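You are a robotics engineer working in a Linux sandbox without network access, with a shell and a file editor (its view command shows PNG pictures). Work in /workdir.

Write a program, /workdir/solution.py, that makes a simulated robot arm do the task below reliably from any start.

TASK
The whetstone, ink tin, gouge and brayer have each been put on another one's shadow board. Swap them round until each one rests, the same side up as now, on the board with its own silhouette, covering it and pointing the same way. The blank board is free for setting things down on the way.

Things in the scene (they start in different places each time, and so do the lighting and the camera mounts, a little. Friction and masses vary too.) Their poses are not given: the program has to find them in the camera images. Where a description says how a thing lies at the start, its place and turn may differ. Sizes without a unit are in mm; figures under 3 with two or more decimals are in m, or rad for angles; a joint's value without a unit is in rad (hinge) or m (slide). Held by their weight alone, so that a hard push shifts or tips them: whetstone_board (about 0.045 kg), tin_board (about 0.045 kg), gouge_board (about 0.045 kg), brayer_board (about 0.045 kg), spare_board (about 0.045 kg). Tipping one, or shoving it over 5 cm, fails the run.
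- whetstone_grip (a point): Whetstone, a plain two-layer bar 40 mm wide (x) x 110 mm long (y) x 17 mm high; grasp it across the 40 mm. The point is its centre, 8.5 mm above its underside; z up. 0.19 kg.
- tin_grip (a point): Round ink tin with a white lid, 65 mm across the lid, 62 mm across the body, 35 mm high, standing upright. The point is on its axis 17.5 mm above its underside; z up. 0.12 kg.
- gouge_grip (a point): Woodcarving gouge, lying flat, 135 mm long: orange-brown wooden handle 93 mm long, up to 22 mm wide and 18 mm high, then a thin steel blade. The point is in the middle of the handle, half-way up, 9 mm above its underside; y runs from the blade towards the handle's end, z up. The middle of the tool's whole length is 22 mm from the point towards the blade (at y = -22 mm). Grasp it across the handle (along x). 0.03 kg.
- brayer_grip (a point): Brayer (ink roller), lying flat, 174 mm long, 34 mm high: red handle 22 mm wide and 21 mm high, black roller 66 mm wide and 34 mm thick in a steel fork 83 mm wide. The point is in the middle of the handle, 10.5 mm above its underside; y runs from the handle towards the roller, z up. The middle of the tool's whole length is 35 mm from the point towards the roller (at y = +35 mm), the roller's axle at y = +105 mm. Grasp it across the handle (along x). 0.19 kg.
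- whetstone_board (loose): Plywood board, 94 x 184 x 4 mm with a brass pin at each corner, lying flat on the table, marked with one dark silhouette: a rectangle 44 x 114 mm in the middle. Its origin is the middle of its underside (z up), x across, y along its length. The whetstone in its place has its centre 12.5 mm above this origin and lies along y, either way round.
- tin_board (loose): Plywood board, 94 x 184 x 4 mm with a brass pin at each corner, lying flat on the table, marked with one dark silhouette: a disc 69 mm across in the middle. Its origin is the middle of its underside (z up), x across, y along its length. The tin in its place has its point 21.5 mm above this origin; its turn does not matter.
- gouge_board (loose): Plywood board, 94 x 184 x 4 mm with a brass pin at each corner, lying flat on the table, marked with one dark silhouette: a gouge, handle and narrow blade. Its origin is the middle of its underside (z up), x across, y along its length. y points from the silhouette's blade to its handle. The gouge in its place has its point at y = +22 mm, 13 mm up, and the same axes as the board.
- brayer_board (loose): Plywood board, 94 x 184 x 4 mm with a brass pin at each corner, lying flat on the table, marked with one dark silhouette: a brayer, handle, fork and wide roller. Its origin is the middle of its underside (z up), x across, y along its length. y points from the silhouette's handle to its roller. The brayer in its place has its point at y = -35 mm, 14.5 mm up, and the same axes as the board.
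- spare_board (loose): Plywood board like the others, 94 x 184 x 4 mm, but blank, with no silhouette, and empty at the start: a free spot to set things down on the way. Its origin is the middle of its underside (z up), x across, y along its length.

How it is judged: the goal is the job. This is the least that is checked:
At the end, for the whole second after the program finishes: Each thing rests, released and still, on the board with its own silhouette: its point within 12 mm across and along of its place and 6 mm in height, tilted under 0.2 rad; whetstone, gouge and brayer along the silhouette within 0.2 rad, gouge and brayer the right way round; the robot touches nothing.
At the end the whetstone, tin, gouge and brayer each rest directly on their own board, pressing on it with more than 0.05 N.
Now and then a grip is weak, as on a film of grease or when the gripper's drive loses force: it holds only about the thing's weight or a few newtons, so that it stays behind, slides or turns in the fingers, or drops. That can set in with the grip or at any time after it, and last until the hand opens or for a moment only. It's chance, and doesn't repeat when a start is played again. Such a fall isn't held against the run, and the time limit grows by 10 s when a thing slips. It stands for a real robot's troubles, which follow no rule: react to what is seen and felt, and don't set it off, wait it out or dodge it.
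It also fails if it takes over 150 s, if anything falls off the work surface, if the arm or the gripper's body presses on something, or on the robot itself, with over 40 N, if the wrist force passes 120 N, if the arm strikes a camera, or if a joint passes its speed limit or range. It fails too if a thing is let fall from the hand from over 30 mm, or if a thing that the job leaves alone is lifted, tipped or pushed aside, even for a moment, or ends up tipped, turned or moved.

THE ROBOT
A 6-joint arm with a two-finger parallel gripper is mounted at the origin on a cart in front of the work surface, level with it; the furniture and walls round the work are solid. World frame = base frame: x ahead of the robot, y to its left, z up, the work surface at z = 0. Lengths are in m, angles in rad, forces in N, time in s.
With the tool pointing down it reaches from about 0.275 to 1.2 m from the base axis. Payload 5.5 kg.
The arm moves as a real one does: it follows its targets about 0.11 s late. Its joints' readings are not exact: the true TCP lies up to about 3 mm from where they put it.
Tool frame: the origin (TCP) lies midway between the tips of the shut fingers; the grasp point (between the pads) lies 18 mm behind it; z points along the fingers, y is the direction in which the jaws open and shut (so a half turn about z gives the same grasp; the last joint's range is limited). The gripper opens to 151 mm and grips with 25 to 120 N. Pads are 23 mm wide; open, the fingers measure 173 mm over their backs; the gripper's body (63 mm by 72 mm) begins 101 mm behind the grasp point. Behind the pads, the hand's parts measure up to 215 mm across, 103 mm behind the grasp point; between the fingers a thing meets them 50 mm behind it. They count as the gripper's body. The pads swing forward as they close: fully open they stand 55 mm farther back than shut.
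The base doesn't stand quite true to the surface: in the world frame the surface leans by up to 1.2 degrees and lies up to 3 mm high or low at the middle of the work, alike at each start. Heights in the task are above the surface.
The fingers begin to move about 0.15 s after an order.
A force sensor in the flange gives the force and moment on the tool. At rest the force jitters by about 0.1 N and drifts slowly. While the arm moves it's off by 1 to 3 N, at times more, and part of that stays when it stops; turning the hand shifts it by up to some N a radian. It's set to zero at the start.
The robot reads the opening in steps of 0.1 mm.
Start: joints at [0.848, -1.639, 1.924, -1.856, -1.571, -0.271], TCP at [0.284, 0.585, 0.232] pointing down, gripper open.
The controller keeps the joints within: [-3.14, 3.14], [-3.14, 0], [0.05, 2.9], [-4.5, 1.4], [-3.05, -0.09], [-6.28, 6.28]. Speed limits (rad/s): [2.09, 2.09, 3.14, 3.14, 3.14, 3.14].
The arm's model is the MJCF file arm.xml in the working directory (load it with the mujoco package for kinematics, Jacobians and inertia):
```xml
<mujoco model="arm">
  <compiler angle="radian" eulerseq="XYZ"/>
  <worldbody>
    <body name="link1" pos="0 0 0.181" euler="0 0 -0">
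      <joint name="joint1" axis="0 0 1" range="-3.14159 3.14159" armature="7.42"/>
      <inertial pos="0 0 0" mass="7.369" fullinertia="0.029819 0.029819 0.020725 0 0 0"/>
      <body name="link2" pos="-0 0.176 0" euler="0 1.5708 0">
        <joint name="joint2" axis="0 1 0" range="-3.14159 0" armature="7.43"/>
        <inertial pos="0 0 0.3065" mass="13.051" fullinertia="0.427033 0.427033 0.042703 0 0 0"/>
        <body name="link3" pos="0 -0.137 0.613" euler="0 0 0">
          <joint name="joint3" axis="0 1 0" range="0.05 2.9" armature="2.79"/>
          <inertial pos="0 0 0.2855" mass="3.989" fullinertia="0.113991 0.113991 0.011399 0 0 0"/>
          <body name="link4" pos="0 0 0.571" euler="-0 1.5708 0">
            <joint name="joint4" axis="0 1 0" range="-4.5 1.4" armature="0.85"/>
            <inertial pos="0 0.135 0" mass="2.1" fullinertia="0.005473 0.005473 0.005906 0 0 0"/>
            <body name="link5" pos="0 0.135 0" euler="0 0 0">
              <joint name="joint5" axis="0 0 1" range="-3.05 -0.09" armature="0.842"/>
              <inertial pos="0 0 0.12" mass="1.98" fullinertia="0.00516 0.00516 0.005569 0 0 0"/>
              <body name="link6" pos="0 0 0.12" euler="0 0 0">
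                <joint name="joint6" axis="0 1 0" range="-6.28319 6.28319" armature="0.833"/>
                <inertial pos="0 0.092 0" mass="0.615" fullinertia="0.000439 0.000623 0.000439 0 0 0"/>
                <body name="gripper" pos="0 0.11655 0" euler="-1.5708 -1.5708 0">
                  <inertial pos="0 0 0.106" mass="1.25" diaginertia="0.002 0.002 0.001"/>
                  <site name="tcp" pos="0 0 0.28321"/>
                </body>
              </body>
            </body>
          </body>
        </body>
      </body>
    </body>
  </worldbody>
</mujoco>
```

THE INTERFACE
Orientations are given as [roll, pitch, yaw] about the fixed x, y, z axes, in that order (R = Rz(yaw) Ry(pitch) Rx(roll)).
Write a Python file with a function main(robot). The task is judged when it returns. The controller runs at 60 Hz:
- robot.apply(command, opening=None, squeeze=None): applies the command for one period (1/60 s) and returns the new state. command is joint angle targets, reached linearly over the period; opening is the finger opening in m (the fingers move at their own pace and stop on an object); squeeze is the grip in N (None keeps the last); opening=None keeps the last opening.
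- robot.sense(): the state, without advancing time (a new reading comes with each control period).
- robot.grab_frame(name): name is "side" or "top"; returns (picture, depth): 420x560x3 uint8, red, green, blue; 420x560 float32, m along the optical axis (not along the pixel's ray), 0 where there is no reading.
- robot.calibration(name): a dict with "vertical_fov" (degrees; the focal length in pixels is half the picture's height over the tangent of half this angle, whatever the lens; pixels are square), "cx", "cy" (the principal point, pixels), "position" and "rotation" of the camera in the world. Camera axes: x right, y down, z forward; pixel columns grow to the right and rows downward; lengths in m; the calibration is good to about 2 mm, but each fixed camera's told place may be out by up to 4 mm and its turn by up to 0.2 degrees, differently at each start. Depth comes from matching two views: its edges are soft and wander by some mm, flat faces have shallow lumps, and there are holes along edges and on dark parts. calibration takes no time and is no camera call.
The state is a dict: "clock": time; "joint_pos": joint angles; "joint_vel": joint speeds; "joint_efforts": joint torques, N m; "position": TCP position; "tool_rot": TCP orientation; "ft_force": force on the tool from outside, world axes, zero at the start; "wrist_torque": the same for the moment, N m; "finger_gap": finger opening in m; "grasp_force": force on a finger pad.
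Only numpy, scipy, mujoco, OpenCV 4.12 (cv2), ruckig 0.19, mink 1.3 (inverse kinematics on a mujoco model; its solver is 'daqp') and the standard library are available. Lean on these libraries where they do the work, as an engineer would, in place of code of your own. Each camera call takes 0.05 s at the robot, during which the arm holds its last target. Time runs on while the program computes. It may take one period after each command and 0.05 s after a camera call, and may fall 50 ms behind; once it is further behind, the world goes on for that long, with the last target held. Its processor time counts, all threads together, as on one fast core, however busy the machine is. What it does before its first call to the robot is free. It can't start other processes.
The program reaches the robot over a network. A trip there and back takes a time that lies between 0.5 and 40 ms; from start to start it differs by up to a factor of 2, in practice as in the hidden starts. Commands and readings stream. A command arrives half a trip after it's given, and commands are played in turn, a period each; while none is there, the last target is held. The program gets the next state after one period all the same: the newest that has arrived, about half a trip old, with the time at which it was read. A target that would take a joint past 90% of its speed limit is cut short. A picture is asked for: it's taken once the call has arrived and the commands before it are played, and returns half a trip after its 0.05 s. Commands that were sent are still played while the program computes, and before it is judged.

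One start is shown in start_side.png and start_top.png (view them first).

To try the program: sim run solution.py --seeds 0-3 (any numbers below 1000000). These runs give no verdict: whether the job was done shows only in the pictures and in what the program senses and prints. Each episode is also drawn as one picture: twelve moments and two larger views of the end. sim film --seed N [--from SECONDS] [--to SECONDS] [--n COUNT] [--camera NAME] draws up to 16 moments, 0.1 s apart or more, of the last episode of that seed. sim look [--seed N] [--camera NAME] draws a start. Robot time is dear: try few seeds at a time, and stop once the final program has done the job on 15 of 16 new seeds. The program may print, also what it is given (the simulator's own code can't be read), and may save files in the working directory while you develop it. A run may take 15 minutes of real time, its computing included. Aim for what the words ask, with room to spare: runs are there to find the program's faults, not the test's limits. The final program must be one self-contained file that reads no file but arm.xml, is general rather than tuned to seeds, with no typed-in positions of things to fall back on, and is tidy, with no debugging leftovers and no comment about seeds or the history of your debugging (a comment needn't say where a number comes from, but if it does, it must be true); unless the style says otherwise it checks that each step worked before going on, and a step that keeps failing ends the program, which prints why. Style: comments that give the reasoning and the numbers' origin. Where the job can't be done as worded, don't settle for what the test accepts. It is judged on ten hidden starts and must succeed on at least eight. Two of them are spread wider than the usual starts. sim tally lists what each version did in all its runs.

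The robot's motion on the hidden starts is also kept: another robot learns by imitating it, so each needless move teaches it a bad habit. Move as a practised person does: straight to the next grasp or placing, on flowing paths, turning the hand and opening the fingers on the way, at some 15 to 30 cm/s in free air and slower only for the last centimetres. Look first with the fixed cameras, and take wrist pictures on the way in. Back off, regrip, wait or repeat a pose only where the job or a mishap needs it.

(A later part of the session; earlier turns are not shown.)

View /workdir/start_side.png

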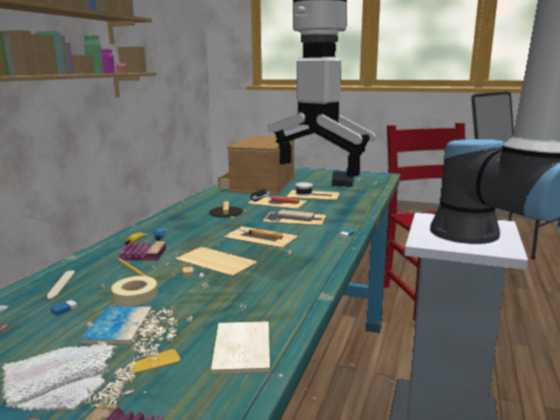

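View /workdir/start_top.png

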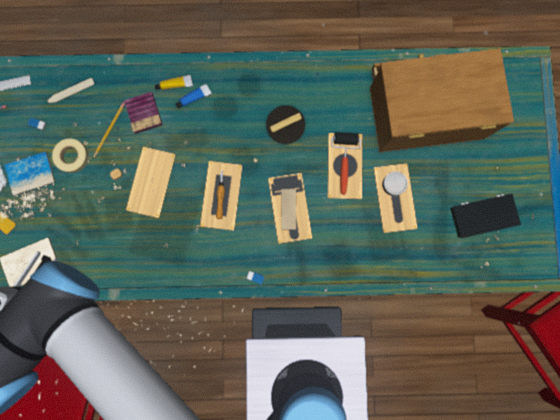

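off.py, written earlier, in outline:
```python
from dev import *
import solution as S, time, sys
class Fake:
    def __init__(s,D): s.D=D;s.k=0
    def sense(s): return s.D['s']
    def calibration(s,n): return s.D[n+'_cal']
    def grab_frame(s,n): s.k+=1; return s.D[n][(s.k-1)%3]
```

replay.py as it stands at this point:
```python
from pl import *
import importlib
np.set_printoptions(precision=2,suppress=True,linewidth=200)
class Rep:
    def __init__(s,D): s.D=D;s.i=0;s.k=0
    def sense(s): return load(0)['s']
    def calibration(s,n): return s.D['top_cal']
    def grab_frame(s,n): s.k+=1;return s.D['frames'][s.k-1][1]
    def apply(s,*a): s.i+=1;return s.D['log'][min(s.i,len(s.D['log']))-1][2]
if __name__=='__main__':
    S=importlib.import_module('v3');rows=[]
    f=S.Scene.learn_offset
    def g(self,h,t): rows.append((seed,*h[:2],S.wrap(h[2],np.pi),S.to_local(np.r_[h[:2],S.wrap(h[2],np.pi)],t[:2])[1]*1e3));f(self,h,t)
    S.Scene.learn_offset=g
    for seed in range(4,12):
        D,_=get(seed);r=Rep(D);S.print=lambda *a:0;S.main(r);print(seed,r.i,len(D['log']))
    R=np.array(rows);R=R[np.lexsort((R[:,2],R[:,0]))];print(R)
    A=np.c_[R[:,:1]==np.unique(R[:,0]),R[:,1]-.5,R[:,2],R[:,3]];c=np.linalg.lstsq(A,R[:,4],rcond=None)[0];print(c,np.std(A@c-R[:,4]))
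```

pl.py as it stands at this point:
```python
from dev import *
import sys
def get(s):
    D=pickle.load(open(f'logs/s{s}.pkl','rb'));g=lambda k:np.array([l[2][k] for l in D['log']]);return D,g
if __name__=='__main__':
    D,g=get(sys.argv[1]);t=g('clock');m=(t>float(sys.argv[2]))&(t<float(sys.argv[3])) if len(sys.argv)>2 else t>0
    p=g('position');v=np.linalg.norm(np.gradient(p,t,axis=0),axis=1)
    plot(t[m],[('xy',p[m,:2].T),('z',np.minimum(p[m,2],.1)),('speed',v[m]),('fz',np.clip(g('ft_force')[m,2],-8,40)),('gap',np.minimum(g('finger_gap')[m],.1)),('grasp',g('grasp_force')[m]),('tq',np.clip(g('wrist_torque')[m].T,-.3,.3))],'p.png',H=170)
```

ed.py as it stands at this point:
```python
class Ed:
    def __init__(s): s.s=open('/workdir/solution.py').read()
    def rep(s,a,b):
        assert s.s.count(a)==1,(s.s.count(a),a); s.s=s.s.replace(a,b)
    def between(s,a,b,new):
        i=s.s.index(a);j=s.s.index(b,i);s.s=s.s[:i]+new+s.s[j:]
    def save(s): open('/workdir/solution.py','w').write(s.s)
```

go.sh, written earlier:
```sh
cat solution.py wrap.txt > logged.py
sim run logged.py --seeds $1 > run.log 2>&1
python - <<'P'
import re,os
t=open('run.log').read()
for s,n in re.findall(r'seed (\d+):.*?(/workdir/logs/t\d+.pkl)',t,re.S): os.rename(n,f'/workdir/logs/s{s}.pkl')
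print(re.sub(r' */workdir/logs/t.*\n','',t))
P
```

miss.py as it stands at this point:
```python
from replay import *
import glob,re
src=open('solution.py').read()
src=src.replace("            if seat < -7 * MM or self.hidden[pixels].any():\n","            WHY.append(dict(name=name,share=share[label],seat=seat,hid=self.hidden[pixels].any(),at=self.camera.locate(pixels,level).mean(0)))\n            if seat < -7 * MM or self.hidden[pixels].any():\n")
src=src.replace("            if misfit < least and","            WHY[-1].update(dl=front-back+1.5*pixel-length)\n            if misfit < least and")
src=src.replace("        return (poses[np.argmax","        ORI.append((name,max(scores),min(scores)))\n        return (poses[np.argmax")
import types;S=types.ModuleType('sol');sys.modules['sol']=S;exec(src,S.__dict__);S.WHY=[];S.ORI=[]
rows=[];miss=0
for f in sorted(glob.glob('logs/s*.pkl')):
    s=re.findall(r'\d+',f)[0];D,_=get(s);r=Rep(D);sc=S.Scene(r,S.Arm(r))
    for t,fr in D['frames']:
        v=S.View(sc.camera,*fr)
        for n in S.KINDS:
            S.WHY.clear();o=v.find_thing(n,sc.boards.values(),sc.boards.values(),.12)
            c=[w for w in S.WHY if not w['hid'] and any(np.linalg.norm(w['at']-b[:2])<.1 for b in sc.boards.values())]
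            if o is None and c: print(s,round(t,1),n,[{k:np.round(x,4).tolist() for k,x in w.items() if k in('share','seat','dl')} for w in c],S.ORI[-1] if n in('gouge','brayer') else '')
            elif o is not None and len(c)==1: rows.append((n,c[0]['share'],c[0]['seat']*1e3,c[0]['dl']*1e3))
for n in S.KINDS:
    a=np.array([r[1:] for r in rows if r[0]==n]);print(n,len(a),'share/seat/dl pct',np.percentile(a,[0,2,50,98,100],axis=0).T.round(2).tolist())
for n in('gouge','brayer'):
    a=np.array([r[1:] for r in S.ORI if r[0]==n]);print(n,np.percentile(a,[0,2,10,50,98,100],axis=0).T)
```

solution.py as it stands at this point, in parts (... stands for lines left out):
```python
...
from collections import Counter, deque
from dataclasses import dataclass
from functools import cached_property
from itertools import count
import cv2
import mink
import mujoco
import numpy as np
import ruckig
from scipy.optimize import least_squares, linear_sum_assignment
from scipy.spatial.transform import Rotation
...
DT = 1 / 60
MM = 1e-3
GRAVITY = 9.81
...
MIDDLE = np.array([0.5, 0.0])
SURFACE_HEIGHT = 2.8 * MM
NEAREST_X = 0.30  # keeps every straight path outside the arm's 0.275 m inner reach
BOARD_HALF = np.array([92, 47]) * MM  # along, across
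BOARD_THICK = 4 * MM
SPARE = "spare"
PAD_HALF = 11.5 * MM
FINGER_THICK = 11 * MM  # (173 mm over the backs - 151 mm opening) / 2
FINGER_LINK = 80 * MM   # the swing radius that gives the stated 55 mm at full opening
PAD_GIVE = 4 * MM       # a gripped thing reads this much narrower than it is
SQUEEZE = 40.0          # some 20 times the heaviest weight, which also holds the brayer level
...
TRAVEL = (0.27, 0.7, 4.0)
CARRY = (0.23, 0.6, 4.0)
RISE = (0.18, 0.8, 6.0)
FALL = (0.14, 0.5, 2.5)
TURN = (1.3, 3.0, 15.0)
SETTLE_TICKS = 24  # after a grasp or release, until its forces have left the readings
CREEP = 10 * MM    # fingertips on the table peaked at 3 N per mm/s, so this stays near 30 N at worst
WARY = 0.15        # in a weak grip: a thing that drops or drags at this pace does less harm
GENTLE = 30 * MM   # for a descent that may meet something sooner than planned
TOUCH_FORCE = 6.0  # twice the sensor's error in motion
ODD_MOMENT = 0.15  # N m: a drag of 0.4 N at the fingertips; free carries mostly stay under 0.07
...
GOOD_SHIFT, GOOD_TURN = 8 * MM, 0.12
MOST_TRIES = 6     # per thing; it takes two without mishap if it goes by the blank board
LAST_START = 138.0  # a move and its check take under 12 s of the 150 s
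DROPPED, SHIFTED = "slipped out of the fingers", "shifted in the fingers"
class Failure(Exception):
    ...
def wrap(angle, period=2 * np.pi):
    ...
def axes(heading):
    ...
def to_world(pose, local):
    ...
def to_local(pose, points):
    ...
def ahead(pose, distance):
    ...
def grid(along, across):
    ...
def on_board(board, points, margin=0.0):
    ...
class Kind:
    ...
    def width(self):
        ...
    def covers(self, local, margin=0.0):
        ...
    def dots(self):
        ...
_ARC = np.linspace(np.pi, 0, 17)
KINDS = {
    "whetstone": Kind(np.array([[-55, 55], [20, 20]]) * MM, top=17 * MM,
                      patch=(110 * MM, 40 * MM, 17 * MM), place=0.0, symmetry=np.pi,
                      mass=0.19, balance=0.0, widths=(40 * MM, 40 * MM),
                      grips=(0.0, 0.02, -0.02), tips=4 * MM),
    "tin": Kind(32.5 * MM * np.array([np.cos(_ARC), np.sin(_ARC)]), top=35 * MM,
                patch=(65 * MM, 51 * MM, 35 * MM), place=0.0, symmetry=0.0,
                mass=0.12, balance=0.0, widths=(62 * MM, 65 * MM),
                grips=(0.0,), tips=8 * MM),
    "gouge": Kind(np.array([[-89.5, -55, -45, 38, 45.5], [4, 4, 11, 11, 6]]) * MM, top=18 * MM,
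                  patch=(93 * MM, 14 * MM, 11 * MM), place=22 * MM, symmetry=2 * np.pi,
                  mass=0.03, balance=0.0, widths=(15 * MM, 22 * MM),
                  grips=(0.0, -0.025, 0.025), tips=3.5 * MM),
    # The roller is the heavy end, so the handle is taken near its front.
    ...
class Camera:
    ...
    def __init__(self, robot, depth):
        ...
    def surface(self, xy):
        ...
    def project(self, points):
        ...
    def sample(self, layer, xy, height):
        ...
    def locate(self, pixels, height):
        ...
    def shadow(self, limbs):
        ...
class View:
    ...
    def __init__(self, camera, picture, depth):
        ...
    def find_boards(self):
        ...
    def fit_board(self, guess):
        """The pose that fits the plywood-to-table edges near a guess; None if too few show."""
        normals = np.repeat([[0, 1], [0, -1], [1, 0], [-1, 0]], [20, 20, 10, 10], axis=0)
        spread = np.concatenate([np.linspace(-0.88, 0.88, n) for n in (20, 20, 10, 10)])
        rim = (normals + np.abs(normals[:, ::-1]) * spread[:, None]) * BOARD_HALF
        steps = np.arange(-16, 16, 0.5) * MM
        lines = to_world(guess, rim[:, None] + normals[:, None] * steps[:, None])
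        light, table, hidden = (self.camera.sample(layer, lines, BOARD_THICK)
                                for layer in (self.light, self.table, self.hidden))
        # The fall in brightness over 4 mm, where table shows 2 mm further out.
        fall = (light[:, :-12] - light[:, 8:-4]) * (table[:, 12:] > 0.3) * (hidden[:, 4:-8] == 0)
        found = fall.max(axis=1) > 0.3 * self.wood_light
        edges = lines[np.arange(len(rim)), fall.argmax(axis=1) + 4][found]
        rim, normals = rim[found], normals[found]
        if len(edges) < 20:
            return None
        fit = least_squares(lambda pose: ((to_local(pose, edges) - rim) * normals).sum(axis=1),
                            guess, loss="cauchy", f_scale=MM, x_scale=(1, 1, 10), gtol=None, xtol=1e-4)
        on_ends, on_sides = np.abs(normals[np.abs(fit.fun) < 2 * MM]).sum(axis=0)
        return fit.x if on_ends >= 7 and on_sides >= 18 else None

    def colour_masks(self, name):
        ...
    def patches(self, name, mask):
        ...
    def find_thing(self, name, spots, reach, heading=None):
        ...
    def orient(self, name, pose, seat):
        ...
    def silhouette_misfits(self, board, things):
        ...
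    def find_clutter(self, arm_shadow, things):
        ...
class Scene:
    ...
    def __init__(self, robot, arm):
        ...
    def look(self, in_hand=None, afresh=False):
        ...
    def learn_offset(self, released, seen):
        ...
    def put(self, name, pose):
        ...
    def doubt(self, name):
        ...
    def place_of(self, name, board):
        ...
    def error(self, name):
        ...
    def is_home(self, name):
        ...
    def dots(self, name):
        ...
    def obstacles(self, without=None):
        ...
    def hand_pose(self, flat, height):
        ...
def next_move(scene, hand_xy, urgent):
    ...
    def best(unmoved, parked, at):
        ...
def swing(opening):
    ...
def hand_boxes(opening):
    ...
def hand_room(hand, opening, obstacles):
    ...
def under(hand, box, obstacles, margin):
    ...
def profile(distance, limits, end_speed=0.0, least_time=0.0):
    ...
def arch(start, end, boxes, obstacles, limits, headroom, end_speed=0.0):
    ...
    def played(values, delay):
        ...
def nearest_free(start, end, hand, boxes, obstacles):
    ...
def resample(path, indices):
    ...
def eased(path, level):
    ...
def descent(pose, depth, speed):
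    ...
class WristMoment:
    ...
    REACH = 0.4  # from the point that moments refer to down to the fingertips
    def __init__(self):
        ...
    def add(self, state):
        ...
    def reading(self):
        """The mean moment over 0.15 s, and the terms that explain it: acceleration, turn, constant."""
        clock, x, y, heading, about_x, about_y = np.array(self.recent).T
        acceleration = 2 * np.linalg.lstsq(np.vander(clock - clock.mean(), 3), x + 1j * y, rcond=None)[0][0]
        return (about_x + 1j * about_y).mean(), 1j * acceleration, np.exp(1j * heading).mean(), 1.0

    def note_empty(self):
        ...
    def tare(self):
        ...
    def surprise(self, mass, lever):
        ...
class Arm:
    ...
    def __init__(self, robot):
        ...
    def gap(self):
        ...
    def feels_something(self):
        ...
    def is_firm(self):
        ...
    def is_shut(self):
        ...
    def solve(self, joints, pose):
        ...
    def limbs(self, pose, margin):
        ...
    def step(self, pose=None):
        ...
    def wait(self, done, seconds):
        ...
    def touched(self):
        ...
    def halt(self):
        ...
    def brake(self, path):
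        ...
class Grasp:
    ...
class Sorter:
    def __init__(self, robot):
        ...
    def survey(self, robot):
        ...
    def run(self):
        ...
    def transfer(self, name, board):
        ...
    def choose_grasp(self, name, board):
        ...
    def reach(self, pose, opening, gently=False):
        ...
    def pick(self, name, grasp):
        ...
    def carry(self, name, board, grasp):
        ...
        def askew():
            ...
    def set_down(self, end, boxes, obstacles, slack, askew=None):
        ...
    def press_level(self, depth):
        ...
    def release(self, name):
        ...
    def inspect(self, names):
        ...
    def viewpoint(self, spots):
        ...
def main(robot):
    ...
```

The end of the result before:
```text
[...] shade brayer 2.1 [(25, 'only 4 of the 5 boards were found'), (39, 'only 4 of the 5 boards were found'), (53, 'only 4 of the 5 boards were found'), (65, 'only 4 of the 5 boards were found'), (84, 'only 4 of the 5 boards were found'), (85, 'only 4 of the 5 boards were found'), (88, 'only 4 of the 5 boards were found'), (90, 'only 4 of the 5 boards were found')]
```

```bash
cd /workdir; python - <<'E'
from off import *
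ims=[]
for i,n,mode in((63,'whetstone',0),(53,'tin',0),(84,'brayer',0),(15,'whetstone',1),(20,'tin',1),(1,'brayer',1)):
    D=load(i);r=Fake(D);ref=S.Scene(r,S.Arm(r));a0,d=D['top'][0];v,u=np.mgrid[:420,:560]
    c=ref.camera.project(np.r_[ref.things[n][:2],0])[0];w=np.exp(-((u-c[0])**2+(v-c[1])**2)/2/50**2)[...,None]
    a=np.clip(a0+(235-a0.astype(float))*.25*w if mode else a0*(1-.25*w),0,255).astype('u1');V=S.View(ref.camera,a,d)
    f=S.View.fit_board
    def h(self,gs):
        o=f(self,gs);print('  ',i,gs,o is not None);return o
    S.View.fit_board=h;print(len(V.find_boards()),V.wood_light);S.View.fit_board=f
    ims.append(np.hstack([a[100:290,100:460,::-1],np.dstack([V.plywood*255,V.table*120,V.hidden*255]).astype('u1')[100:290,100:460]]))
cv2.imwrite('r.png',cv2.resize(np.hstack([np.vstack(ims[:3]),np.vstack(ims[3:])]),None,fx=1.3,fy=1.3))
E
```

View /workdir/r.png

```text
   63 [ 0.524 -0.15   0.   ] True
   63 [0.424 0.494 0.105] True
   63 [0.476 0.222 0.   ] True
   63 [ 0.46   0.354 -0.105] True
   63 [ 0.4   -0.298 -0.105] True
5 199.58362
   53 [0.588 0.154 0.105] True
   53 [0.456 0.49  0.524] True
   53 [ 0.512  0.318 -0.105] True
   53 [ 0.532 -0.23   0.105] True
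   53 [ 0.596 -0.09   0.105] False
   53 [ 0.616 -0.088  0.105] False
   53 [ 0.576 -0.092  0.105] False
   53 [ 0.472 -0.506 -1.361] False
   53 [ 0.476 -0.526 -1.361] False
   53 [ 0.468 -0.486 -1.361] False
4 217.32571
   84 [ 0.532 -0.078  0.   ] True
   84 [0.556 0.066 0.105] True
   84 [ 0.404  0.35  -0.105] True
   84 [ 0.432 -0.222  0.105] True
   84 [0.548 0.202 0.105] True
5 224.20877
   15 [ 0.456 -0.154  0.105] True
   15 [ 0.508 -0.006  0.105] True
   15 [0.412 0.278 0.   ] True
   15 [ 0.436 -0.286 -0.105] True
   15 [0.516 0.138 0.105] False
   15 [0.536 0.14  0.105] False
   15 [0.496 0.136 0.105] False
   15 [ 0.472 -0.502 -1.361] False
   15 [ 0.476 -0.522 -1.361] False
   15 [ 0.468 -0.482 -1.361] False
4 223.16669
   20 [0.492 0.126 0.105] True
   20 [ 0.492  0.39  -0.419] True
   20 [ 0.492 -0.298  0.   ] True
   20 [ 0.476 -0.018 -0.105] True
   20 [ 0.456 -0.17   0.105] True
5 226.13959
   1 [0.42  0.158 0.105] True
   1 [ 0.452 -0.29   0.105] True
   1 [0.544 0.318 0.   ] True
   1 [ 0.56  -0.114  0.   ] True
   1 [0.556 0.018 0.   ] False
   1 [0.576 0.018 0.   ] False
   1 [0.536 0.018 0.   ] False
   1 [ 0.468 -0.498 -1.361] False
   1 [ 0.472 -0.518 -1.361] False
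   1 [ 0.464 -0.478 -1.361] False
4 236.83292
```

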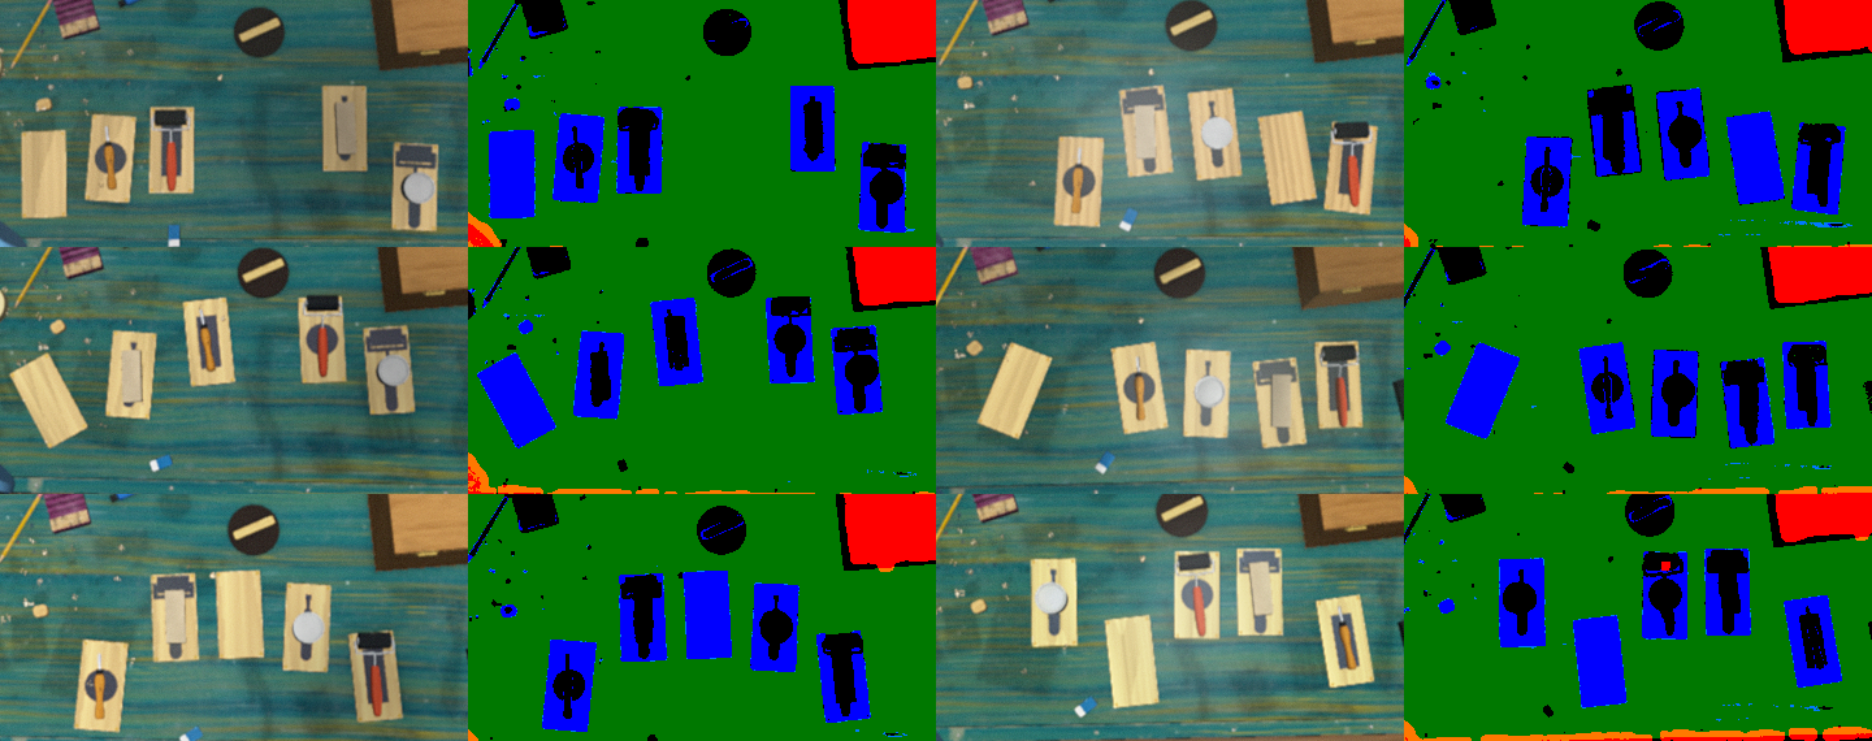

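```bash
cd /workdir; sed -i 's/found = fall.max(axis=1) > 0.3 \* self.wood_light/found = fall.max(axis=1) > 0.15 * self.wood_light/; s/on_ends >= 7 and/on_ends >= 6 and/' solution.py
OMP_NUM_THREADS=1 OPENBLAS_NUM_THREADS=1 python stress.py
cat > miss.py <<'E'
from replay import *
import glob,re,time,solution as S
# over every logged picture: things that are unhidden yet not found, jumps of the boards, and time per look
T=[];J=[]
for f in sorted(glob.glob('logs/s*.pkl')):
    s=re.findall(r'\d+',f)[0];D,_=get(s);r=Rep(D);sc=S.Scene(r,S.Arm(r));prev=None;worst=0
    for t,fr in D['frames']:
        t0=time.process_time();v=S.View(sc.camera,*fr)
        fits={n:v.fit_board(b) for n,b in sc.boards.items()};found={n:v.find_thing(n,sc.boards.values(),.2) for n in S.KINDS};T.append(time.process_time()-t0)
        worst=max([worst]+[np.linalg.norm((x-sc.boards[n])[:2]) for n,x in fits.items() if x is not None])
        a,b=v.silhouette_misfits(sc.boards['gouge'],{n:o[0] for n,o in found.items() if o})['gouge']
        if b<a/2-20: print(s,t,'flip',a,b)
        for n,o in found.items():
            if o and n in('gouge','brayer') and np.cos(o[0][2])*(1 if n=='brayer' else -1)<.5: print(s,t,n,'reversed')
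    print(s,'board shift %.1f'%(worst*1e3),'last frame misses',[n for n,o in found.items() if o is None],end=' | ')
print(np.percentile(T,[50,100]))
E
python miss.py
```

```text
plain 0.0 []
gain(0.7, 0.7, 0.7) 1.4 []
gain(1.12, 1.12, 1.12) 1.7 []
gain(1.04, 1, 0.95) 1.9 []
gain(0.96, 1, 1.05) 1.6 []
gain(1, 1.04, 1) 1.5 []
gain(1, 0.96, 1) 1.4 []
veil whetstone 3.7 []
shade whetstone 2.4 []
veil tin 2.5 []
shade tin 1.7 []
veil gouge 2.1 [(58, 'the gouge was not found'), (71, 'the gouge was not found')]
shade gouge 1.9 []
veil brayer 2.2 []
shade brayer 2.1 []
0 board shift 3.2 last frame misses [] | 1 board shift 1.6 last frame misses [] | 10 board shift 3.1 last frame misses [] | 1001 board shift 5.0 last frame misses [] | 1007 board shift 0.3 last frame misses [] | 11 board shift 2.8 last frame misses ['tin'] | 12 board shift 5.3 last frame misses [] | 13 board shift 6.3 last frame misses ['tin'] | 14 board shift 2.8 last frame misses [] | 15 board shift 1.0 last frame misses ['tin'] | 16 board shift 3.3 last frame misses [] | 17 board shift 2.4 last frame misses [] | 2 board shift 3.0 last frame misses [] | 3 board shift 4.7 last frame misses [] | 4 board shift 1.5 last frame misses ['whetstone'] | 5 board shift 2.2 last frame misses [] | 6 board shift 1.4 last frame misses [] | 7 board shift 1.6 last frame misses [] | 8 board shift 1.8 last frame misses [] | 9 board shift 1.8 last frame misses ['whetstone'] | [0.09 0.14]
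```

```bash
cd /workdir; bash go.sh 1005; bash go.sh 1007; cp solution.py v3.py; python - <<'E'
from replay import *
import solution as S
f=S.Scene.look;h=S.Scene.learn_offset
def g(self,**k):
    f(self,**k);print(r.k,k,'boards',{n[:3]:((b-b0[n])*[1e3,1e3,1e2]).round(1).tolist() for n,b in self.boards.items()})
def hh(self,a,b): print('   sighting',a,S.to_local(a,b[:2])*1e3,S.wrap(a[2]-b[2]));h(self,a,b)
S.Scene.look=g;S.Scene.learn_offset=hh
D,_=get(1005);r=Rep(D);so=S.Sorter(r);b0={n:b.copy() for n,b in so.scene.boards.items()};so.run()
E
python pl.py 1005
```

View /workdir/p.png

```text
seed 1005: ran (32.53 s, 0.17 s of it while the program computed)
  peaks (forces smoothed over 0.04 s; joint_speed as a share of its limit): {'wrist_N': 13.43, 'joint_speed': 0.32}
  printed:
      0.0-5.6 tin spare minF 43 sur 0.047 offset [0. 0.] unchecked {'tin'}
      5.6-10.2 brayer brayer minF 40 sur 0.044 offset [ 0.1 -2.7] unchecked {'brayer'}
    14.2 s: the whetstone slipped out of the fingers
      14.2-15.6 inspect
      10.2-15.6 whetstone whetstone minF 0 sur 0.000 offset [ 0.1 -4.3] unchecked set()
      15.6-20.3 whetstone whetstone minF 41 sur 0.066 offset [ 0.1 -4.3] unchecked {'whetstone'}
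      20.3-25.4 gouge gouge minF 39 sur 0.038 offset [-0.3 -5.1] unchecked {'gouge'}
      25.4-29.9 tin tin minF 42 sur 0.042 offset [ 0.2 -4.8] unchecked {'tin'}
      29.9-31.2 inspect
    whetstone: seen +1.4 mm along, +2.1 mm across and -0.00 rad from its place
    tin: seen +0.8 mm along, +1.8 mm across and +0.00 rad from its place
    gouge: seen +1.2 mm along, -1.4 mm across and -0.02 rad from its place
    brayer: seen -1.5 mm along, -6.2 mm across and +0.03 rad from its place
seed 1005 drawn, picture: /workdir/pics/film_126_1005.png
1 run

seed 1007: ran (28.44 s, 0.14 s of it while the program computed)
  peaks (forces smoothed over 0.04 s; joint_speed as a share of its limit): {'wrist_N': 14.8, 'joint_speed': 0.32}
  printed:
      0.0-5.1 brayer spare minF 40 sur 0.042 offset [0. 0.] unchecked {'brayer'}
      5.1-10.2 tin tin minF 42 sur 0.058 offset [ 0.  -0.2] unchecked {'tin'}
      10.2-15.3 gouge gouge minF 39 sur 0.039 offset [-0.4 -0.9] unchecked {'gouge'}
      15.3-19.8 whetstone whetstone minF 41 sur 0.034 offset [-0.3 -0.5] unchecked {'whetstone'}
      19.8-25.8 brayer brayer minF 40 sur 0.127 offset [0.1 0.1] unchecked {'brayer'}
      25.8-27.1 inspect
    whetstone: seen +0.8 mm along, -2.0 mm across and -0.02 rad from its place
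    tin: seen +0.0 mm along, -1.0 mm across and +0.00 rad from its place
    gouge: seen +0.7 mm along, -1.0 mm across and -0.00 rad from its place
    brayer: seen +0.4 mm along, +2.4 mm across and +0.02 rad from its place
seed 1007 drawn, picture: /workdir/pics/film_127_1007.png
1 run

2 {'in_hand': 'tin'} boards {'spa': [0.1, -0.0, -0.1], 'gou': [-0.0, -0.0, 0.1], 'tin': [0.0, 0.0, -0.1], 'whe': [-0.4, -0.5, 0.6], 'bra': [0.0, 0.0, 0.0]}
3 {'in_hand': 'tin'} boards {'spa': [0.1, -0.0, -0.1], 'gou': [0.4, -0.3, -0.4], 'tin': [0.4, -0.2, 0.5], 'whe': [0.1, -0.2, -0.8], 'bra': [0.4, 0.0, -0.1]}
4 {'in_hand': 'brayer'} boards {'spa': [0.8, -0.1, 0.7], 'gou': [-0.1, -0.2, 0.1], 'tin': [0.1, 0.1, -0.1], 'whe': [0.1, -0.2, -0.8], 'bra': [0.4, 0.0, -0.2]}
   sighting [0.52 0.07 0.13] [-0.39 -2.93] 2.779476275758104
5 {'in_hand': 'brayer'} boards {'spa': [0.0, 0.2, -0.1], 'gou': [-0.2, 0.0, 0.3], 'tin': [0.1, 0.1, -0.1], 'whe': [1.5, -0.3, 0.7], 'bra': [0.4, 0.0, -0.2]}
   sighting [0.4  0.43 6.41] [-1.24 -6.02] -0.02635775480244895
6 {'in_hand': 'whetstone'} boards {'spa': [0.3, 0.4, -0.5], 'gou': [-0.2, 0.0, 0.3], 'tin': [0.1, 0.1, -0.1], 'whe': [1.1, 0.2, -0.3], 'bra': [0.8, 0.2, -0.5]}
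14.2 s: the whetstone slipped out of the fingers
7 {'afresh': True} boards {'spa': [0.1, 0.1, 0.2], 'gou': [0.1, -0.5, 0.6], 'tin': [0.3, -0.2, 0.5], 'whe': [1.1, 0.1, 0.0], 'bra': [0.7, 0.1, -0.1]}
8 {'in_hand': 'whetstone'} boards {'spa': [0.3, 0.6, -0.5], 'gou': [0.1, -0.5, 0.6], 'tin': [0.3, -0.2, 0.5], 'whe': [1.1, 0.1, -0.3], 'bra': [0.9, 0.2, -0.3]}
9 {'in_hand': 'whetstone'} boards {'spa': [0.7, -0.3, 1.1], 'gou': [0.7, -0.6, 0.5], 'tin': [-0.0, -0.1, -0.1], 'whe': [1.1, 0.1, -0.3], 'bra': [0.8, 0.1, -0.1]}
   sighting [0.5  0.24 3.18] [1.33 6.64] -0.01940465772621991
10 {'in_hand': 'gouge'} boards {'spa': [0.1, 0.0, -0.0], 'gou': [0.6, -0.6, 0.4], 'tin': [-0.0, -0.1, -0.1], 'whe': [1.4, 0.2, -0.2], 'bra': [0.9, 0.3, -0.0]}
11 {'in_hand': 'gouge'} boards {'spa': [0.2, 0.4, -0.6], 'gou': [0.6, -0.6, 0.4], 'tin': [-0.0, -0.1, -0.1], 'whe': [1.3, 0.2, -0.3], 'bra': [0.9, 0.2, -0.3]}
   sighting [ 0.53 -0.05 -3.23] [0.63 3.77] 0.017219166164844424
12 {'in_hand': 'tin'} boards {'spa': [0.2, 0.4, -0.6], 'gou': [1.2, -1.1, 0.5], 'tin': [0.5, -0.2, 0.3], 'whe': [1.3, 0.1, -0.4], 'bra': [0.9, 0.2, -0.2]}
13 {'in_hand': 'tin'} boards {'spa': [0.0, -0.0, 0.1], 'gou': [1.3, -0.7, 0.7], 'tin': [0.5, -0.2, 0.3], 'whe': [1.3, 0.2, -0.3], 'bra': [0.8, 0.4, -0.1]}
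   sighting [ 0.46 -0.18 -0.  ] [ 0.7  -2.32] 2.666665738473518
14 {'afresh': False} boards {'spa': [0.1, 0.0, -0.1], 'gou': [1.0, -0.8, 0.4], 'tin': [0.3, 0.3, -0.7], 'whe': [1.3, 0.1, -0.1], 'bra': [0.7, 0.1, -0.4]}
```

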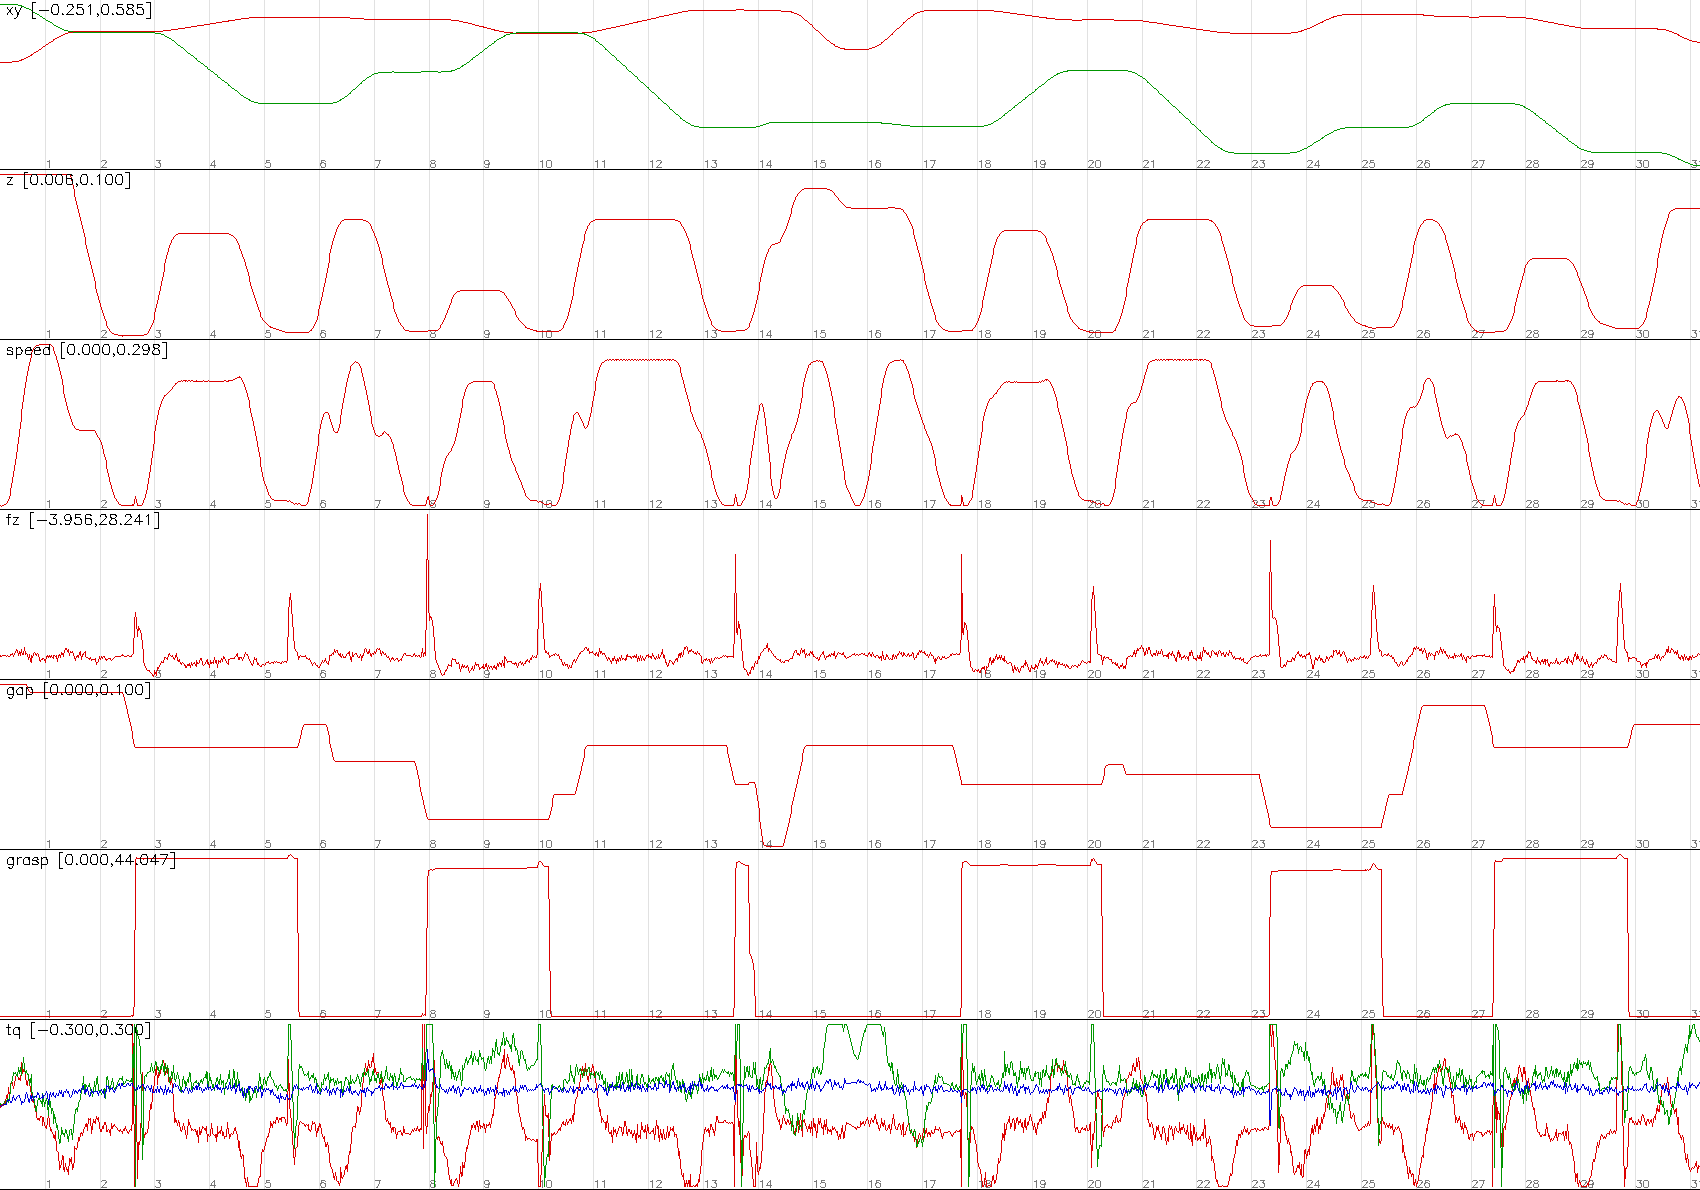

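```bash
cd /workdir; python - <<'E'
from ed import Ed
e=Ed();rep=e.rep
rep('''        """The mean moment over 0.15 s, and the terms that explain it: acceleration, turn, constant."""''','''        """The moment over the last 0.15 s, and the terms that explain it: acceleration, turn, constant.
        The median passes over the jolt of a handle settling between the pads."""''')
rep("        return (about_x + 1j * about_y).mean(), 1j","        moment = np.median(about_x) + 1j * np.median(about_y)\n        return moment, 1j")
e.save()
E
sim run solution.py --seeds 2000-2007
```

```text
seed 2000: ran (34.43 s, 0.21 s of it while the program computed)
  peaks (forces smoothed over 0.04 s; joint_speed as a share of its limit): {'wrist_N': 14.56, 'joint_speed': 0.36}
  printed:
    16.1 s: the whetstone slipped out of the fingers
    whetstone: seen +0.8 mm along, -3.4 mm across and -0.02 rad from its place
    tin: seen +0.1 mm along, +0.4 mm across and +0.00 rad from its place
    gouge: seen +0.7 mm along, +0.9 mm across and -0.00 rad from its place
    brayer: seen -0.8 mm along, -2.2 mm across and -0.03 rad from its place
seed 2001: ran (31.75 s, 0.15 s of it while the program computed)
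  peaks (forces smoothed over 0.04 s; joint_speed as a share of its limit): {'wrist_N': 18.96, 'joint_speed': 0.36}
  printed:
    whetstone: seen +1.3 mm along, +1.9 mm across and +0.00 rad from its place
    tin: seen -0.6 mm along, +0.8 mm across and +0.00 rad from its place
    gouge: seen -0.4 mm along, -1.6 mm across and -0.02 rad from its place
    brayer: seen -5.2 mm along, -1.3 mm across and +0.00 rad from its place
seed 2002: ran (34.37 s, 0.17 s of it while the program computed)
  peaks (forces smoothed over 0.04 s; joint_speed as a share of its limit): {'wrist_N': 13.98, 'joint_speed': 0.29}
  printed:
    whetstone: seen +0.0 mm along, +2.6 mm across and +0.02 rad from its place
    tin: seen -1.3 mm along, -0.1 mm across and +0.00 rad from its place
    gouge: seen +0.6 mm along, -2.5 mm across and +0.01 rad from its place
    brayer: seen -3.7 mm along, +1.3 mm across and +0.00 rad from its place
seed 2003: ran (35.7 s, 0.23 s of it while the program computed)
  peaks (forces smoothed over 0.04 s; joint_speed as a share of its limit): {'wrist_N': 14.55, 'joint_speed': 0.32}
  printed:
    12.7 s: the brayer slipped out of the fingers
    whetstone: seen -0.1 mm along, +1.6 mm across and +0.00 rad from its place
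    tin: seen +1.2 mm along, +1.2 mm across and +0.00 rad from its place
    gouge: seen +1.5 mm along, -0.8 mm across and -0.00 rad from its place
    brayer: seen +0.8 mm along, +0.3 mm across and -0.01 rad from its place
seed 2004: ran (37.58 s, 0.22 s of it while the program computed)
  peaks (forces smoothed over 0.04 s; joint_speed as a share of its limit): {'wrist_N': 13.69, 'joint_speed': 0.34}
  printed:
    whetstone: seen +1.8 mm along, +0.1 mm across and -0.00 rad from its place
    tin: seen -0.2 mm along, -1.3 mm across and +0.00 rad from its place
    gouge: seen +2.5 mm along, +1.3 mm across and +0.01 rad from its place
    brayer: seen -2.4 mm along, +0.3 mm across and -0.04 rad from its place
seed 2005: ran (28.48 s, 0.2 s of it while the program computed)
  peaks (forces smoothed over 0.04 s; joint_speed as a share of its limit): {'wrist_N': 19.38, 'joint_speed': 0.3}
  printed:
    whetstone: seen +1.4 mm along, -0.8 mm across and -0.00 rad from its place
    tin: seen +0.9 mm along, +2.1 mm across and +0.00 rad from its place
    gouge: seen +1.4 mm along, +0.4 mm across and +0.02 rad from its place
    brayer: seen -5.5 mm along, -1.4 mm across and +0.00 rad from its place
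seed 2006: ran (32.56 s, 0.19 s of it while the program computed)
  peaks (forces smoothed over 0.04 s; joint_speed as a share of its limit): {'wrist_N': 19.97, 'joint_speed': 0.3}
  printed:
    whetstone: seen +1.7 mm along, -2.4 mm across and +0.02 rad from its place
    tin: seen -0.3 mm along, -4.2 mm across and +0.00 rad from its place
    gouge: seen -0.9 mm along, -2.6 mm across and -0.00 rad from its place
    brayer: seen +0.3 mm along, -1.8 mm across and +0.01 rad from its place
seed 2007: ran (34.58 s, 0.15 s of it while the program computed)
  peaks (forces smoothed over 0.04 s; joint_speed as a share of its limit): {'wrist_N': 14.14, 'joint_speed': 0.27}
  printed:
    whetstone: seen -0.3 mm along, -2.8 mm across and +0.01 rad from its place
    tin: seen +0.0 mm along, -1.2 mm across and +0.00 rad from its place
    gouge: seen +2.1 mm along, +3.7 mm across and +0.00 rad from its place
    brayer: seen +0.1 mm along, -0.2 mm across and +0.01 rad from its place
seed 2000 drawn, picture: /workdir/pics/film_135_2000.png
seed 2001 drawn, picture: /workdir/pics/film_135_2001.png
seed 2002 drawn, picture: /workdir/pics/film_135_2002.png
seed 2003 drawn, picture: /workdir/pics/film_135_2003.png
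seed 2004 drawn, picture: /workdir/pics/film_135_2004.png
seed 2005 drawn, picture: /workdir/pics/film_135_2005.png
seed 2006 drawn, picture: /workdir/pics/film_135_2006.png
seed 2007 drawn, picture: /workdir/pics/film_135_2007.png
8 run
```

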